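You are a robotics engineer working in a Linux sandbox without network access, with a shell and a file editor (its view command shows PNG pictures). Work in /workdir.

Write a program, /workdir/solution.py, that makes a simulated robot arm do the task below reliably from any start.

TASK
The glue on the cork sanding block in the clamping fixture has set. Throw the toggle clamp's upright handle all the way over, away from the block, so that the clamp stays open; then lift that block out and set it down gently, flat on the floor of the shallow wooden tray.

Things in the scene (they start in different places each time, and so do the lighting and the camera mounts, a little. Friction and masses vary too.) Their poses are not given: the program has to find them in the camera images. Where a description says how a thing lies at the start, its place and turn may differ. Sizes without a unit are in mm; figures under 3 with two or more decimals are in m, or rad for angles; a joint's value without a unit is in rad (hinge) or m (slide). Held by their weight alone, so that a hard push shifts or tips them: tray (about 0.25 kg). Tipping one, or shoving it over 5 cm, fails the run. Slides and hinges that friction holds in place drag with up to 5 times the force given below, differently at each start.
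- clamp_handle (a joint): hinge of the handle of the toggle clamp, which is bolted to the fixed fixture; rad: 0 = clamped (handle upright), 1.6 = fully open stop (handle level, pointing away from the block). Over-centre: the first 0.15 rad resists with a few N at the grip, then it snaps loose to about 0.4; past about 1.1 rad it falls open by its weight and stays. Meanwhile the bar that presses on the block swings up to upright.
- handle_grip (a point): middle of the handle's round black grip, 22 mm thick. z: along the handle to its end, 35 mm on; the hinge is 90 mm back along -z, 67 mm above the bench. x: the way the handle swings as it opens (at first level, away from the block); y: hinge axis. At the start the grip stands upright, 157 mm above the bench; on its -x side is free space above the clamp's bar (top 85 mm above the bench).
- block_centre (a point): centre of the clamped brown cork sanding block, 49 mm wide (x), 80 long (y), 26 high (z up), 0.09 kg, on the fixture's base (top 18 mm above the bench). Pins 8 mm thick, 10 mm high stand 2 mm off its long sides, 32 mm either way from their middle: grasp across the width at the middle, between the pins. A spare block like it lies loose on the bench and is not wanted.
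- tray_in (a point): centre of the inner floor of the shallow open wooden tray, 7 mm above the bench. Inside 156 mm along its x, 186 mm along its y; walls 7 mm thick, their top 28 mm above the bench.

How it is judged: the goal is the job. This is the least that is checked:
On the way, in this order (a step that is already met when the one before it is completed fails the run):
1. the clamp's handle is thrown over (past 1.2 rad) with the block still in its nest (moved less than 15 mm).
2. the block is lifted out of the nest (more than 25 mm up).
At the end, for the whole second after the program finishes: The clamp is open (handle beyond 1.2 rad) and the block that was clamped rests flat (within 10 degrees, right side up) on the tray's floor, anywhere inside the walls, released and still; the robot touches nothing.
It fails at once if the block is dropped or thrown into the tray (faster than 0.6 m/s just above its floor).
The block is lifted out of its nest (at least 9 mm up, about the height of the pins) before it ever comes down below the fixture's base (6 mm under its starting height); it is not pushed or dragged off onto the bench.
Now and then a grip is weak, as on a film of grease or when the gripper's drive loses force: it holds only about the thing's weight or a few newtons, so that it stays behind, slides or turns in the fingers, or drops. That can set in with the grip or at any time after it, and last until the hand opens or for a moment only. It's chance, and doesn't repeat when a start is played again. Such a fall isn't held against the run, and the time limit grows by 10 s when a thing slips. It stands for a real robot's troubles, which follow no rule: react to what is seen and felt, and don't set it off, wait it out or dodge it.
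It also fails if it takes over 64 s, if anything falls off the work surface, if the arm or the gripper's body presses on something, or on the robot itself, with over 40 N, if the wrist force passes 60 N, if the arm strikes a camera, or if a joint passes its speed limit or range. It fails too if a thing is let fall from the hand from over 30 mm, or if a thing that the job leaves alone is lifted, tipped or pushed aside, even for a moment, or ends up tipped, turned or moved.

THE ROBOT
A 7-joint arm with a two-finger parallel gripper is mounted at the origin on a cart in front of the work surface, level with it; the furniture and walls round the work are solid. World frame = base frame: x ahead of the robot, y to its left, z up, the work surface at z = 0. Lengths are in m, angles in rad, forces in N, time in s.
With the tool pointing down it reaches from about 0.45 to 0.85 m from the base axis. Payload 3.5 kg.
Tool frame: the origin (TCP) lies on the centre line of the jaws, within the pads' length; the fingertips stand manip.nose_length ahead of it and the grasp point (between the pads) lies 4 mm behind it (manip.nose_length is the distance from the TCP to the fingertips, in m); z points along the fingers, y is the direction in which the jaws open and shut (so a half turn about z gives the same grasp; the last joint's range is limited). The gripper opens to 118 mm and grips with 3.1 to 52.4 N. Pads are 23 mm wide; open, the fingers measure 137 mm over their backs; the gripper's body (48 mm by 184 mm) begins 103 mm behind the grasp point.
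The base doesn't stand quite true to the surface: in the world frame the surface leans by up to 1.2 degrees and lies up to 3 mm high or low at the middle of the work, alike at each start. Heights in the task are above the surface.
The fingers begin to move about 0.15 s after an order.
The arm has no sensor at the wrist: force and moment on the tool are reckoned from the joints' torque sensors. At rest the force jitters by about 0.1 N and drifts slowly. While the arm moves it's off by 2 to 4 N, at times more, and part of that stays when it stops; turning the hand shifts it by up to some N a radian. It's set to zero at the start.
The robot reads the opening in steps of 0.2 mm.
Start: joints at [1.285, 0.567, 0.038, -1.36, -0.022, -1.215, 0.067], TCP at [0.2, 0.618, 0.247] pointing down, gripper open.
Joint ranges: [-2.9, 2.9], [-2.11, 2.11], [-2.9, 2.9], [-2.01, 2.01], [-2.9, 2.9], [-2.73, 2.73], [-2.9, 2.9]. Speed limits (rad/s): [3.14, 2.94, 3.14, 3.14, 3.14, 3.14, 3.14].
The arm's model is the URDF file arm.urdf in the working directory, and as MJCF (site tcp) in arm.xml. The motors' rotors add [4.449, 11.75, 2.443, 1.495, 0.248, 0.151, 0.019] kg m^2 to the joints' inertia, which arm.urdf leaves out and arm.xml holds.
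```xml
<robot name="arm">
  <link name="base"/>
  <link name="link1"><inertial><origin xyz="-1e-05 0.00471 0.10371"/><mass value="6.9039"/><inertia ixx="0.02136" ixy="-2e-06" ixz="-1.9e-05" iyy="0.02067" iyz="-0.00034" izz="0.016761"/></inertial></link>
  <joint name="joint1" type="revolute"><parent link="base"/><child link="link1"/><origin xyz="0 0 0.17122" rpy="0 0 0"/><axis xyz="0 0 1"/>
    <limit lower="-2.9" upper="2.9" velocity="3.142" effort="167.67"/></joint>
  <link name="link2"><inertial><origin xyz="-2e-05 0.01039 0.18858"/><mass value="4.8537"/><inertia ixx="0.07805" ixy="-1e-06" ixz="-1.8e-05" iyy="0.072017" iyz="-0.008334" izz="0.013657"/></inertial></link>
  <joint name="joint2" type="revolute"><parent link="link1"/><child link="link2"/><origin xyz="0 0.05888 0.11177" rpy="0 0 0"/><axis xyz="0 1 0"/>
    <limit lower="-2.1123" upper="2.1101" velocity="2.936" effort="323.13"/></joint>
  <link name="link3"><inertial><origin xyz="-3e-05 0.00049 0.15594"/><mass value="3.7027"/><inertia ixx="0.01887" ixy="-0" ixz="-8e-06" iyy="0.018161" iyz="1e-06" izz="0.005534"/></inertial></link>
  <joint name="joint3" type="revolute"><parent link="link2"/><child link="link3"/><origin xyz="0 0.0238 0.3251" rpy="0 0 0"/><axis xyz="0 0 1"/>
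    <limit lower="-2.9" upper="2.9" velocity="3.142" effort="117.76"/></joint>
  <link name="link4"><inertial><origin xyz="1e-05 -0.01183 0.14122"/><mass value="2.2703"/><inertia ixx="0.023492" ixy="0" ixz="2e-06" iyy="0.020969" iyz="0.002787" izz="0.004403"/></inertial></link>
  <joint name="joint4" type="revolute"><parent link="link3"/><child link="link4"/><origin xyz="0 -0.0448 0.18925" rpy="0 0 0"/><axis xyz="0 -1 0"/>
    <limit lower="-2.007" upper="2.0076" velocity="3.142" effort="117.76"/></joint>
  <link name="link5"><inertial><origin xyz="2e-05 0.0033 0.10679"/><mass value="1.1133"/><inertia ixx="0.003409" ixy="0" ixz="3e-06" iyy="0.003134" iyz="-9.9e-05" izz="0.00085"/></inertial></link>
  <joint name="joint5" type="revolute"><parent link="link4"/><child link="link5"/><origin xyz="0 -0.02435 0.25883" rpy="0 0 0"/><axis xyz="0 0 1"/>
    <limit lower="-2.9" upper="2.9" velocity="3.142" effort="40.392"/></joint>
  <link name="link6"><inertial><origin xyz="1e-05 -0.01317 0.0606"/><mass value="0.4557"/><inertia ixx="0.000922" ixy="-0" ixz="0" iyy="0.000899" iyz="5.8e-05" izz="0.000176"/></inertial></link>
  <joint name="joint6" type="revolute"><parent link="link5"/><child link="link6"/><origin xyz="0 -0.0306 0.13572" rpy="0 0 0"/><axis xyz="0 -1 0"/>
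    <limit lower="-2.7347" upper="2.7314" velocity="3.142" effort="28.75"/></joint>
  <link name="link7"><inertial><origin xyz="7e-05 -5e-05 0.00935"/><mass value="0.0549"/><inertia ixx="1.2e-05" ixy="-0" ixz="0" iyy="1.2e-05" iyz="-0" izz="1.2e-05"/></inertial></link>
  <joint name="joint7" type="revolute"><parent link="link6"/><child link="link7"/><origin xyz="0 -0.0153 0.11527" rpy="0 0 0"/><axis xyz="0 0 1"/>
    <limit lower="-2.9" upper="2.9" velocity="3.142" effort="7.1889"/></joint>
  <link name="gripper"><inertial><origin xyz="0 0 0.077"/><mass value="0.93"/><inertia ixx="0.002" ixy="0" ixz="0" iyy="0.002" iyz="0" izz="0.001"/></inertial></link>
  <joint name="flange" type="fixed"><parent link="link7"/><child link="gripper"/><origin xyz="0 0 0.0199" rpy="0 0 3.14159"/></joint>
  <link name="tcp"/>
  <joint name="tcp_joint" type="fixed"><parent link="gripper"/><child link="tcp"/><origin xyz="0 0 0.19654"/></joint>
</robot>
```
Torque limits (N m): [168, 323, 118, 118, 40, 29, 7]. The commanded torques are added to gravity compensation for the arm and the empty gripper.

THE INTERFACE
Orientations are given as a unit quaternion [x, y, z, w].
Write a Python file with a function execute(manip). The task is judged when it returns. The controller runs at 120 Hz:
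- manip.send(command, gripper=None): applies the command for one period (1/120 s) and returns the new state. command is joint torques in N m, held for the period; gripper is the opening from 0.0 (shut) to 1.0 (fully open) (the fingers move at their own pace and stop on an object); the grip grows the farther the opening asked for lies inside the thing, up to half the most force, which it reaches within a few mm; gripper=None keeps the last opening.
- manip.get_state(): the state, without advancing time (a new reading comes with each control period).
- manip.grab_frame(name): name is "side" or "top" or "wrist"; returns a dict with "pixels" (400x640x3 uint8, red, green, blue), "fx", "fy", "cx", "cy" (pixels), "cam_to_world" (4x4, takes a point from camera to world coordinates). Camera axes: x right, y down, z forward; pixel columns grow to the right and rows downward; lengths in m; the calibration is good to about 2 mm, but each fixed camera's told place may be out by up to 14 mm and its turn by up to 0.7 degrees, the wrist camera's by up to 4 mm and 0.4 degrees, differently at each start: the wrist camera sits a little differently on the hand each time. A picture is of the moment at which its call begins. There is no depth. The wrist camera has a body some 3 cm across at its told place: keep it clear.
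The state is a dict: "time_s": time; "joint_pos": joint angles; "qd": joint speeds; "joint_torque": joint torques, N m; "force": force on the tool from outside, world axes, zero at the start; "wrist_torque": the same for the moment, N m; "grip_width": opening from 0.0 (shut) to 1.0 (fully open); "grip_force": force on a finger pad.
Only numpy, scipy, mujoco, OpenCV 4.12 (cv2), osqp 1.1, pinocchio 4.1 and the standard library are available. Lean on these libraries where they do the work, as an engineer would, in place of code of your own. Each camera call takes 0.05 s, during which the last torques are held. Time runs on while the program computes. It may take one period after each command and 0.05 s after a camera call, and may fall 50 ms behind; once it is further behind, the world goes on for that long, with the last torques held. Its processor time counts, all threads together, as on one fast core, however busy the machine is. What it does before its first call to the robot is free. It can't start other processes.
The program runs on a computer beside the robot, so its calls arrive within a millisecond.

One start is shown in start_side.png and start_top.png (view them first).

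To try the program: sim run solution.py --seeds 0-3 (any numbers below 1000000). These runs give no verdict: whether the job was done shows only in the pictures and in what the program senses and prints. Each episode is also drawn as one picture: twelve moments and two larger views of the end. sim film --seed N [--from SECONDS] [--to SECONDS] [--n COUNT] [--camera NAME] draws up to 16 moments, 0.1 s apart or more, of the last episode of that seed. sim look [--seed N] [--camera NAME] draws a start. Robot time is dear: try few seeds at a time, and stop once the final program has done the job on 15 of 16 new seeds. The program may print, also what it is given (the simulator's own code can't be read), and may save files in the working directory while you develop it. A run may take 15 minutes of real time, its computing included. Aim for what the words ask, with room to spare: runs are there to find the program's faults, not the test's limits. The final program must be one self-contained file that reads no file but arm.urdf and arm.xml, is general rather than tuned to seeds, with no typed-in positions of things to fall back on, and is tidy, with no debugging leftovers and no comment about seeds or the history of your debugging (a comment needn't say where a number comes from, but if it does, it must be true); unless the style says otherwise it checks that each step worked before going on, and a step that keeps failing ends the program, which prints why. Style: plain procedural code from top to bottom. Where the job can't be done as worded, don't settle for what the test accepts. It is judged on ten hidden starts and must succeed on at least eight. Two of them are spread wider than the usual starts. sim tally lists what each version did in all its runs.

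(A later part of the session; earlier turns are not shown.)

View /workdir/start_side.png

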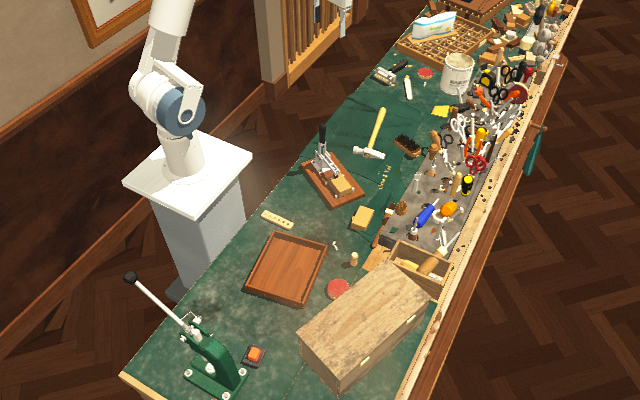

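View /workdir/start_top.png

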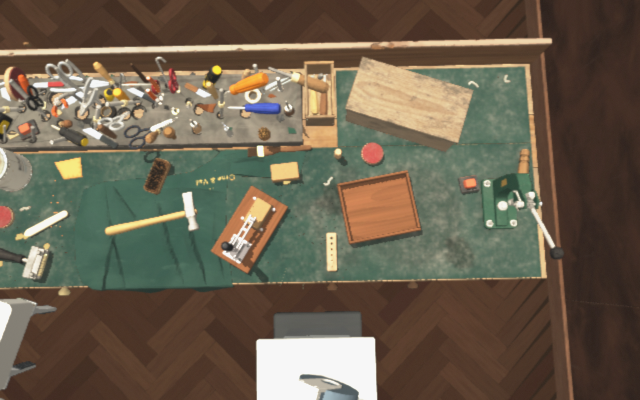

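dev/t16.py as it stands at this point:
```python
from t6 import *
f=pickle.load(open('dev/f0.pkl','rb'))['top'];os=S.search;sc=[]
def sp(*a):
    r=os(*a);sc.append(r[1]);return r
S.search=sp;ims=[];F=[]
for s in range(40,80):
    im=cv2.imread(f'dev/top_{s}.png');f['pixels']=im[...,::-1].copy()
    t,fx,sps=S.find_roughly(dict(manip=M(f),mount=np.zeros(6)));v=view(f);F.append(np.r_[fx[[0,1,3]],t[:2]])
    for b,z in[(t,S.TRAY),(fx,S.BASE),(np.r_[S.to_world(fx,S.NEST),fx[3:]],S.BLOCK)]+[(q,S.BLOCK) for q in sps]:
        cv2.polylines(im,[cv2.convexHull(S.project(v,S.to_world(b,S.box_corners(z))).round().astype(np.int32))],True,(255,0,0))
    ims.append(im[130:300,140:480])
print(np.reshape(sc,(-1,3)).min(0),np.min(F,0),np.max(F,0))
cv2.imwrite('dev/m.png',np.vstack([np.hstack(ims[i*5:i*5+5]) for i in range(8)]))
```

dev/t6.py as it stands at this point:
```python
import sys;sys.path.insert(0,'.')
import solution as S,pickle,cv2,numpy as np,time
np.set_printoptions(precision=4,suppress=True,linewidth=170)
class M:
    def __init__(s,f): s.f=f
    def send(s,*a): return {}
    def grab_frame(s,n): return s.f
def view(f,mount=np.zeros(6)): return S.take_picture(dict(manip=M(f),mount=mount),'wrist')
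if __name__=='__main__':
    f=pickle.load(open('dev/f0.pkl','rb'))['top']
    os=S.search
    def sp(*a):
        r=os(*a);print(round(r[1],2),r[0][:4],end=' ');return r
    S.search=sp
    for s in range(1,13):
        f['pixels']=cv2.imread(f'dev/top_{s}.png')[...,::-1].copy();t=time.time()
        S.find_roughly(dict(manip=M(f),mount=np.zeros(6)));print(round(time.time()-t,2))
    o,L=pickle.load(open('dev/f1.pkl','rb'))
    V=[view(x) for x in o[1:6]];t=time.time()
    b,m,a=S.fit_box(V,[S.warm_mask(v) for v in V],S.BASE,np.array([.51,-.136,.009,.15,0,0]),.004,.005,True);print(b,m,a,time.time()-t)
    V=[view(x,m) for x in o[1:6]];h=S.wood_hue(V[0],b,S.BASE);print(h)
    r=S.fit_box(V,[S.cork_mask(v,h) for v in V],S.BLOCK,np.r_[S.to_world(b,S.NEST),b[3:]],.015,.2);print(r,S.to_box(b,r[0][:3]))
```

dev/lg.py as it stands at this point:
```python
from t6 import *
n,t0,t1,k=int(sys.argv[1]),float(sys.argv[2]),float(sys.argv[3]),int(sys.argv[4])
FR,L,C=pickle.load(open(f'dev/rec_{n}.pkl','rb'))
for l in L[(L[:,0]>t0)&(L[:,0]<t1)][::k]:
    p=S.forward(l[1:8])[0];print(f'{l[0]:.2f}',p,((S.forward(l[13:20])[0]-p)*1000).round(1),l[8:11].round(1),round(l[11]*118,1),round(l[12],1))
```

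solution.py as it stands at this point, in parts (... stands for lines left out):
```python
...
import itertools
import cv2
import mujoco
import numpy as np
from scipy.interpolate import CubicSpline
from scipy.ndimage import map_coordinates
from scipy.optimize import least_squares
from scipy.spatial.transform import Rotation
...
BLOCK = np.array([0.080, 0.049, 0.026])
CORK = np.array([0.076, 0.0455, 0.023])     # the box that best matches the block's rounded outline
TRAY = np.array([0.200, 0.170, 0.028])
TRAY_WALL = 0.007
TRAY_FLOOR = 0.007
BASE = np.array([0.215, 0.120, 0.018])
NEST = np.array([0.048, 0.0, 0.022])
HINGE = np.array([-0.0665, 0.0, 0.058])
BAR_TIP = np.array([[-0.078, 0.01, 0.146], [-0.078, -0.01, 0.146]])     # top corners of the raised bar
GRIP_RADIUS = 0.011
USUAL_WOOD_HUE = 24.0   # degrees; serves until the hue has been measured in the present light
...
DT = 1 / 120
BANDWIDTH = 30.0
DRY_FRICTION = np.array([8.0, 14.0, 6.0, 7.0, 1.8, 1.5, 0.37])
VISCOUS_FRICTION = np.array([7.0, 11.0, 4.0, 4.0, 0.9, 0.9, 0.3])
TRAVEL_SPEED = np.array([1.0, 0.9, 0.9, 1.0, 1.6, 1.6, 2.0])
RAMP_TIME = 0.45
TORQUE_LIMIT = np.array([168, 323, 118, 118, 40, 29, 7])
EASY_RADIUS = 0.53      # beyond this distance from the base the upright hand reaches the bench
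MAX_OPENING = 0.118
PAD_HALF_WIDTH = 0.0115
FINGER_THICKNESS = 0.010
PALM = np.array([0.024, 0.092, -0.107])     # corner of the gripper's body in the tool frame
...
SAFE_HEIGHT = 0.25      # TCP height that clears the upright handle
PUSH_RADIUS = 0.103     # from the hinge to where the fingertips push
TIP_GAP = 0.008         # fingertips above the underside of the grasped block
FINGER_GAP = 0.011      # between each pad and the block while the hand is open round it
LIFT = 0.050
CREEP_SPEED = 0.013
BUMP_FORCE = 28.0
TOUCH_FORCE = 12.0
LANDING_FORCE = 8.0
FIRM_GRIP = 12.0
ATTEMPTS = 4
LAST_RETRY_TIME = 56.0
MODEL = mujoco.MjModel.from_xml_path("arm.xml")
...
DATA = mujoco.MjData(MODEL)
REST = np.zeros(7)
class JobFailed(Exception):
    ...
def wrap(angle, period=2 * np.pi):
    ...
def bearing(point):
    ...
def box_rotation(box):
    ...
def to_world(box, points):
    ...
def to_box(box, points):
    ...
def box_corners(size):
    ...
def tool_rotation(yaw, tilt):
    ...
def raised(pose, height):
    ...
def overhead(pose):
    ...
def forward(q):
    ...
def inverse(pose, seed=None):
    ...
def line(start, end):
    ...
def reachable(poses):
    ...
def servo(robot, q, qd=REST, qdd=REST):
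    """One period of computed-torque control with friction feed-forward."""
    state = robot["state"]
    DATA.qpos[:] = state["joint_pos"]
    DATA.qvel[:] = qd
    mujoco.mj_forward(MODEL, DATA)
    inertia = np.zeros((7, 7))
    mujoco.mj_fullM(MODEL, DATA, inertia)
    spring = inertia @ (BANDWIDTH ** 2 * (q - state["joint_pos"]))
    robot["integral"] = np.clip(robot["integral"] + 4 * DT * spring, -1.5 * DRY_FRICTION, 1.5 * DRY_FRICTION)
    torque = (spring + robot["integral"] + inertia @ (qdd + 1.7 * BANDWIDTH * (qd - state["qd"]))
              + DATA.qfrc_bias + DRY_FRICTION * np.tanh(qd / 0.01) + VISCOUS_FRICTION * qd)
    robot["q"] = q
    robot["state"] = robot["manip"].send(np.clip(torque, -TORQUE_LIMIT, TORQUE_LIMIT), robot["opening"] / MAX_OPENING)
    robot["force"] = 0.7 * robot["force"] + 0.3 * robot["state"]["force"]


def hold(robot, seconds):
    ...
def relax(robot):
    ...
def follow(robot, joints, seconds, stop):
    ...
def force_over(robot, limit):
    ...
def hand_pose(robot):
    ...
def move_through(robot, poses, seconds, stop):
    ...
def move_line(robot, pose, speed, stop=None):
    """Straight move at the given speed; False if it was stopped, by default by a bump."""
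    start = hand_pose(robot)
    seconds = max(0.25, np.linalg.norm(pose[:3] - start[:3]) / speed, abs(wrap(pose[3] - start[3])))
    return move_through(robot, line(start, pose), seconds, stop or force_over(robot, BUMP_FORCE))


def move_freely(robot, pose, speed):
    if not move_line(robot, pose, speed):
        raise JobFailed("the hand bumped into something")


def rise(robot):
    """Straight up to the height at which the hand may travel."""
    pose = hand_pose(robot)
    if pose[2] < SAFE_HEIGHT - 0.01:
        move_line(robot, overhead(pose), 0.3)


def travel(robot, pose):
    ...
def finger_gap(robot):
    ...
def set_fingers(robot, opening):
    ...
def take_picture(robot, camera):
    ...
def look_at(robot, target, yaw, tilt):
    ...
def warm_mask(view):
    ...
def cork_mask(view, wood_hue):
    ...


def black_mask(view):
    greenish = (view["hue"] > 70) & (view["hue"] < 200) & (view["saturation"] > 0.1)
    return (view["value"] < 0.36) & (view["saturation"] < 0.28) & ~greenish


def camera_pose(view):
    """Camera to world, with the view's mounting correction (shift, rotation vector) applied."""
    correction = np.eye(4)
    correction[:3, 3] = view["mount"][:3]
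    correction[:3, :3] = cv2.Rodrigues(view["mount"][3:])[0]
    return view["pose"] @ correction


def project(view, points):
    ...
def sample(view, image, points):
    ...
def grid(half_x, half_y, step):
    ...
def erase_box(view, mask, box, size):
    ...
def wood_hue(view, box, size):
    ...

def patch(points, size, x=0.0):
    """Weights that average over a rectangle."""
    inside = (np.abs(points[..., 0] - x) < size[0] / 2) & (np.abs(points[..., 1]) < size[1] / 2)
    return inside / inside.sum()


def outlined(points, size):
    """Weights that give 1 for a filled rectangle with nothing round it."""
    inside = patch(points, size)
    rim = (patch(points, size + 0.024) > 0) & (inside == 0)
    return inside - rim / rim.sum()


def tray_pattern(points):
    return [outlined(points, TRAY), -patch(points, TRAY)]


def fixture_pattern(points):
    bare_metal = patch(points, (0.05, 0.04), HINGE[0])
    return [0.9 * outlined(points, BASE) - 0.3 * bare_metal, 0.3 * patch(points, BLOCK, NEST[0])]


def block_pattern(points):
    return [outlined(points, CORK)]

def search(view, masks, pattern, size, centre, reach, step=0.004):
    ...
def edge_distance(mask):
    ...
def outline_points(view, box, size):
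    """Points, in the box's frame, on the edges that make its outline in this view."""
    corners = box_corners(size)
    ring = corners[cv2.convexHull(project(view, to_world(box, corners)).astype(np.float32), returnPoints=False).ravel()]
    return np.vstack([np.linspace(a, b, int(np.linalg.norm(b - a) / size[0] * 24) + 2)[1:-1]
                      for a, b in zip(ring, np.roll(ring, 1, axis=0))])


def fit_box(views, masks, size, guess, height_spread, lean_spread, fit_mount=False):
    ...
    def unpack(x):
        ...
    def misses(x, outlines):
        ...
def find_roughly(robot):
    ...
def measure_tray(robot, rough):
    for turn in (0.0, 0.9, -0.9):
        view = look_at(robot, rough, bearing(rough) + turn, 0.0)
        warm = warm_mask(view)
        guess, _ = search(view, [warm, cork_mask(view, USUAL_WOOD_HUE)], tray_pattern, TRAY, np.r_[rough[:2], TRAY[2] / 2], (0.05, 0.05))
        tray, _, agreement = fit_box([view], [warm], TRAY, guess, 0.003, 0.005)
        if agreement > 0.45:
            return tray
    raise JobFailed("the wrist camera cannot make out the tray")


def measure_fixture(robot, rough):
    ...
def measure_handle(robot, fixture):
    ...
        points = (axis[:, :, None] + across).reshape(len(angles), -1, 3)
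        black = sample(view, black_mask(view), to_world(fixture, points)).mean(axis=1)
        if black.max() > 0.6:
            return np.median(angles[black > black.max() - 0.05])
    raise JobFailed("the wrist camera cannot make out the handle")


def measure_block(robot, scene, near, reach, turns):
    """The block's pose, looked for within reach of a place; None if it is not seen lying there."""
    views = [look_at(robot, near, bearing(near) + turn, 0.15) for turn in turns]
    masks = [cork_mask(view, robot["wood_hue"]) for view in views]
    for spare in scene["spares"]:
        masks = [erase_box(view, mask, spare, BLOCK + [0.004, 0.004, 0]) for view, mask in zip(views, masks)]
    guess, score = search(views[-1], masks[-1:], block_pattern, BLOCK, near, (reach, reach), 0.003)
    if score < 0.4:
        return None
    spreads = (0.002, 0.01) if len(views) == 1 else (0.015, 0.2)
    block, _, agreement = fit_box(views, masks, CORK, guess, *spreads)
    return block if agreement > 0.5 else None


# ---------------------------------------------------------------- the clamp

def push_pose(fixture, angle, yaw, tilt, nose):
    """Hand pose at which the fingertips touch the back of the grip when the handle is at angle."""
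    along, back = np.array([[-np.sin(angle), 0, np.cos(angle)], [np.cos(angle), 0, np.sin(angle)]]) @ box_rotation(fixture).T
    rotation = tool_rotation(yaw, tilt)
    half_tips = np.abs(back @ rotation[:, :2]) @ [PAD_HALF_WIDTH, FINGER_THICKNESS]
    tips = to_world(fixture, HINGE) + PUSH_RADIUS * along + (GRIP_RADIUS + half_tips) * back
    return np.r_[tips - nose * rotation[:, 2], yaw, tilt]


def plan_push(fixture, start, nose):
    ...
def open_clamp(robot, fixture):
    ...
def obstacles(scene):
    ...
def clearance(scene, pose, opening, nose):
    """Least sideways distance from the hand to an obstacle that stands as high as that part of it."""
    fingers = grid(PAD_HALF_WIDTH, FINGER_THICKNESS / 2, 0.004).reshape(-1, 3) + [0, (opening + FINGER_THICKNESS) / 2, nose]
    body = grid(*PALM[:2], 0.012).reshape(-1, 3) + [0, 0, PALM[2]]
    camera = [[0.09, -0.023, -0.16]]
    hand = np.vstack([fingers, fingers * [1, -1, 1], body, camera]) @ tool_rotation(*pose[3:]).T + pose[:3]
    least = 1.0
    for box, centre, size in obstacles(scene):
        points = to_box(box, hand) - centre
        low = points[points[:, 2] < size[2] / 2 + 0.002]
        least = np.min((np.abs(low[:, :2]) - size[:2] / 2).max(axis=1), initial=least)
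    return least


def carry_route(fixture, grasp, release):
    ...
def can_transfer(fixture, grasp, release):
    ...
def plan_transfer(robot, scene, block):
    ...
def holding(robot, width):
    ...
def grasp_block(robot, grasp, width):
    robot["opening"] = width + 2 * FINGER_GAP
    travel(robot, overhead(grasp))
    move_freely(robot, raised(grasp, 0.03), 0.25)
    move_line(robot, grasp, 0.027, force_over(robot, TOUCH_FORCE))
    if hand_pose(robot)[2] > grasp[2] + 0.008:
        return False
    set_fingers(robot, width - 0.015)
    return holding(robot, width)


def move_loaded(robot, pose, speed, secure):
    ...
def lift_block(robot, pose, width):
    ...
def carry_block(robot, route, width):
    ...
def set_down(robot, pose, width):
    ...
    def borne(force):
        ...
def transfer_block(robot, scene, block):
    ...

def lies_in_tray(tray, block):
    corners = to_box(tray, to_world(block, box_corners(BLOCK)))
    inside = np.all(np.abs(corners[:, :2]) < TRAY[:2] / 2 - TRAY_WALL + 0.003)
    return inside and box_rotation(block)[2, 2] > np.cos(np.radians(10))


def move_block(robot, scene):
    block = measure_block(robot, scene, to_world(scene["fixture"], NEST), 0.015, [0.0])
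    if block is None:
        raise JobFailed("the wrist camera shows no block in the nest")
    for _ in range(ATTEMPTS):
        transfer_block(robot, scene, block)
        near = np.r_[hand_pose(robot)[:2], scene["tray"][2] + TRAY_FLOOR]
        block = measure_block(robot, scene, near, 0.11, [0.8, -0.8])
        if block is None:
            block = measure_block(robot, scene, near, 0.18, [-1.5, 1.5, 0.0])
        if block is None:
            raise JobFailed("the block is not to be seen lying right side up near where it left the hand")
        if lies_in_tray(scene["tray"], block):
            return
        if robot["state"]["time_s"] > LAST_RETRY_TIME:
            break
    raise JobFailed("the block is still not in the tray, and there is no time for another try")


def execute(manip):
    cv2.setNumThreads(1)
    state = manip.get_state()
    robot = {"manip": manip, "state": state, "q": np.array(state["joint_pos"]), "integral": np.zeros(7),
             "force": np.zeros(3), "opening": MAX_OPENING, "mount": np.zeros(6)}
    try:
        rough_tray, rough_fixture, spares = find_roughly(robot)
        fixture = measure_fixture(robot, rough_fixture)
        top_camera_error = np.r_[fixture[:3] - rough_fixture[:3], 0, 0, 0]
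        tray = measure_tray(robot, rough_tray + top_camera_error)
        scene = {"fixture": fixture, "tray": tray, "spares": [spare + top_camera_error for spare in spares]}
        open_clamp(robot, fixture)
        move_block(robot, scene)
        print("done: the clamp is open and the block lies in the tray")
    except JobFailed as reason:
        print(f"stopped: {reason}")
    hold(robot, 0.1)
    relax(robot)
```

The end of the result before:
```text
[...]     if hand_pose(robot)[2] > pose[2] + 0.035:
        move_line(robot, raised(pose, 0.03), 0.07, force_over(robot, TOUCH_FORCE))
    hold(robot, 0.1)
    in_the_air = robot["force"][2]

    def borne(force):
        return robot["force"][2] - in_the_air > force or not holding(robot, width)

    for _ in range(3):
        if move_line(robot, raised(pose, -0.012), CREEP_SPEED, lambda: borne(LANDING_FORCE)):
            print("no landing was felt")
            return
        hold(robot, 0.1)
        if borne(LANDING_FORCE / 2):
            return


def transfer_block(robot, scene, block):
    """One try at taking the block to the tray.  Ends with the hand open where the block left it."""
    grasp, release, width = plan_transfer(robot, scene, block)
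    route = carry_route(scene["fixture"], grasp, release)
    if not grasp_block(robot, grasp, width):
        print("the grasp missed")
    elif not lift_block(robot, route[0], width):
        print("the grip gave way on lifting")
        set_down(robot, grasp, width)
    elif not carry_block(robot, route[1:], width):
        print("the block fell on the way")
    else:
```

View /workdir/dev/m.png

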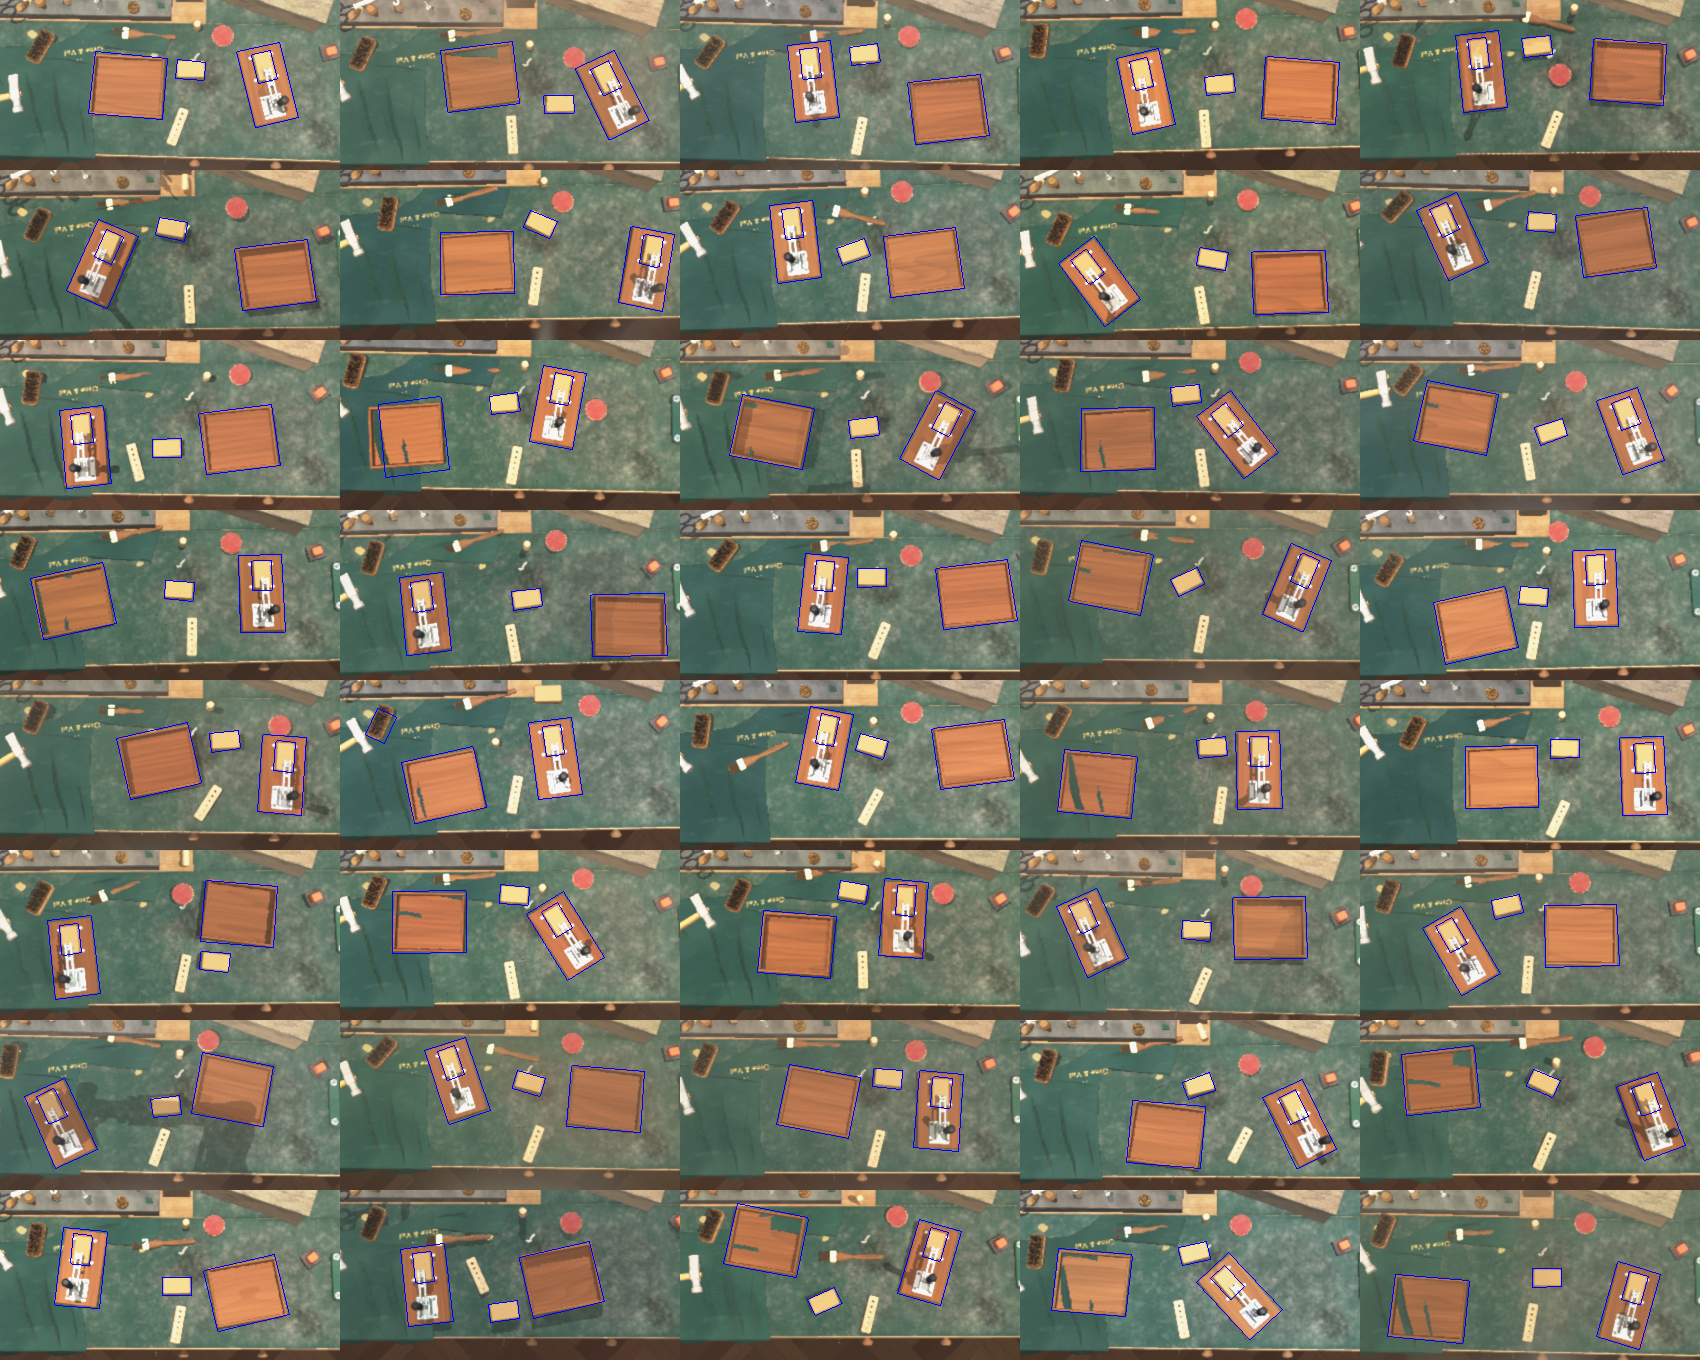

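```bash
cd /workdir; python3 - <<'E'
s=open('solution.py').read()
def rep(a,b):
    global s
    assert a in s,a
    s=s.replace(a,b)
def between(a,b,new):
    global s
    i=s.index(a);j=s.index(b,i);s=s[:i]+new+s[j:]
between("def tray_pattern","def fixture_pattern",'''def tray_pattern(points):
    """The walls count as much as the floor, through which the bench's cloth may show."""
    return [0.5 * (patch(points, TRAY) + band(points, TRAY, TRAY - 0.02)) - band(points, TRAY + 0.024, TRAY),
            -patch(points, TRAY)]


''')
between("def outlined","def tray_pattern",'''def band(points, outer, inner):
    """Weights that average over the strip between two rectangles."""
    inside = (patch(points, outer) > 0) & (patch(points, inner) == 0)
    return inside / inside.sum()


def outlined(points, size):
    """Weights that give 1 for a filled rectangle with nothing round it."""
    return patch(points, size) - band(points, size + 0.024, size)


''')
between("        guess, _ = search(view, [warm, cork_mask(view, USUAL","        if agreement > 0.45",'''        guess, _ = search(view, [warm, cork_mask(view, USUAL_WOOD_HUE)], tray_pattern, TRAY,
                          np.r_[rough[:2], TRAY[2] / 2], (0.05, 0.05))
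        fits = [fit_box([view], [warm], TRAY, guess + [0, 0, 0, quarter, 0, 0], 0.003, 0.005)
                for quarter in (0, np.pi / 2)]
        tray, _, agreement = max(fits, key=lambda fit: fit[2])
''')
between('    greenish = ','\n\ndef camera_pose','''    chroma = view["saturation"] * view["value"]
    greenish = (view["hue"] > 70) & (view["hue"] < 200) & (chroma > 0.02)
    return (view["value"] < 0.38) & (chroma < 0.065) & ~greenish
''')
between("def measure_block","# ---------------------------------------------------------------- the clamp",'''def measure_block(robot, scene, near, tries):
    """The block's pose near a place.  Each try is how far to search and the hand's turns to look from.

    One view leaves the block's height and lean as expected; more views measure them too.
    """
    for reach, turns in tries:
        views = [look_at(robot, near, bearing(near) + turn, 0.15) for turn in turns]
        masks = [cork_mask(view, robot["wood_hue"]) for view in views]
        for spare in scene["spares"]:
            masks = [erase_box(view, mask, spare, BLOCK + [0.004, 0.004, 0]) for view, mask in zip(views, masks)]
        guess, score = search(views[-1], masks[-1:], block_pattern, BLOCK, near, (reach, reach), 0.003)
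        spreads = (0.002, 0.01) if len(views) == 1 else (0.015, 0.2)
        block, _, agreement = fit_box(views, masks, CORK, guess, *spreads)
        if score > 0.4 and agreement > 0.5:
            return block
    raise JobFailed(f"the block is not to be seen lying right side up near {np.round(near[:2], 2)}")


''')
between("def move_block","def execute",'''def move_block(robot, scene):
    block = measure_block(robot, scene, to_world(scene["fixture"], NEST), [(0.015, [0.0]), (0.03, [0.8, -0.8])])
    for _ in range(ATTEMPTS):
        transfer_block(robot, scene, block)
        near = np.r_[hand_pose(robot)[:2], scene["tray"][2] + TRAY_FLOOR]
        block = measure_block(robot, scene, near, [(0.11, [0.8, -0.8]), (0.18, [-1.5, 1.5, 0.0])])
        if lies_in_tray(scene["tray"], block):
            return
        if robot["state"]["time_s"] > LAST_RETRY_TIME:
            break
    raise JobFailed("the block is still not in the tray, and tries or time have run out")


''')
rep('''    along, back = np.array([[-np.sin(angle), 0, np.cos(angle)], [np.cos(angle), 0, np.sin(angle)]]) @ box_rotation(fixture).T
''','''    along = box_rotation(fixture) @ [-np.sin(angle), 0, np.cos(angle)]
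    back = box_rotation(fixture) @ [np.cos(angle), 0, np.sin(angle)]
''')
rep('''    fingers = grid(PAD_HALF_WIDTH, FINGER_THICKNESS / 2, 0.004).reshape(-1, 3) + [0, (opening + FINGER_THICKNESS) / 2, nose]
''','''    fingers = grid(PAD_HALF_WIDTH, FINGER_THICKNESS / 2, 0.004).reshape(-1, 3)
    fingers += [0, (opening + FINGER_THICKNESS) / 2, nose]
''')
rep('''    ring = corners[cv2.convexHull(project(view, to_world(box, corners)).astype(np.float32), returnPoints=False).ravel()]
''','''    pixels = project(view, to_world(box, corners)).astype(np.float32)
    ring = corners[cv2.convexHull(pixels, returnPoints=False).ravel()]
''')
rep('''    robot["state"] = robot["manip"].send(np.clip(torque, -TORQUE_LIMIT, TORQUE_LIMIT), robot["opening"] / MAX_OPENING)''','''    torque = np.clip(torque, -TORQUE_LIMIT, TORQUE_LIMIT)
    robot["state"] = robot["manip"].send(torque, robot["opening"] / MAX_OPENING)''')
between("def move_freely","def rise","")
rep('''    move_freely(robot, raised(grasp, 0.03), 0.25)
''','''    if not move_line(robot, raised(grasp, 0.03), 0.25):
        raise JobFailed("the hand bumped into something above the block")
''')
rep('''    if pose[2] < SAFE_HEIGHT - 0.01:
        move_line(robot, overhead(pose), 0.3)
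''','''    for _ in range(2):      # coming away from a contact changes the force as much as a bump does
        if pose[2] > SAFE_HEIGHT - 0.01 or move_line(robot, overhead(pose), 0.3):
            return
    raise JobFailed("the hand caught on something on its way up")
''')
open('solution.py','w').write(s)
E
python3 dev/t16.py; awk 'length>120' solution.py
cat > dev/t17.py <<'E'
from t6 import *
for n in range(1,14):
    FR,L,C=pickle.load(open(f'dev/rec_{n}.pkl','rb'))
    fits=[c for c in C if c[0]=='fit_box'];fx,m,_=fits[0][3]
    v=view(FR[fits[2][1]-2],m);S.look_at=lambda *a:v
    o=[];s0=S.sample
    S.sample=lambda *a:(o.append(s0(*a)),o[-1])[1]
    a=S.measure_handle({},fx);S.sample=s0;b=o[0].mean(1)
    v=view(FR[4],m)
    print(n,round(a,2),b.max().round(2),b[:26].max().round(2),S.measure_tray({},fits[1][3][0]+[.01,.01,0,0,0,0])[:4]-fits[1][3][0][:4])
E
python3 dev/t17.py
```

View /workdir/dev/m.png

```text
[0.6978 0.7253 0.7268] [ 0.376  -0.364  -0.5236  0.376  -0.336 ] [0.536 0.316 0.733 0.564 0.3  ]
1 1.6 1.0 0.33 [ 0.     -0.      0.0001  0.0001]
2 1.48 1.0 0.71 [ 0.      0.      0.0001 -0.0001]
3 1.5 1.0 0.04 [-0.     -0.     -0.0003 -0.0002]
4 1.58 1.0 0.09 [-0.     -0.     -0.0001  0.0001]
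5 1.58 1.0 0.07 [-0.      0.      0.     -0.0002]
6 1.42 1.0 0.4 [-0.     -0.     -0.0002  0.0001]
7 1.55 1.0 0.05 [-0.     -0.      0.      0.0003]
8 1.58 1.0 0.41 [-0.      0.      0.0001 -0.0004]
9 1.52 1.0 0.75 [-0.      0.     -0.      0.0001]
10 1.6 1.0 0.26 [-0.     -0.     -0.     -0.0003]
11 1.6 1.0 0.02 [-0.      0.     -0.0001  0.    ]
12 1.6 1.0 0.03 [-0.      0.     -0.0001 -0.    ]
13 1.6 1.0 0.25 [ 0.0001 -0.      0.0003  0.0002]
```

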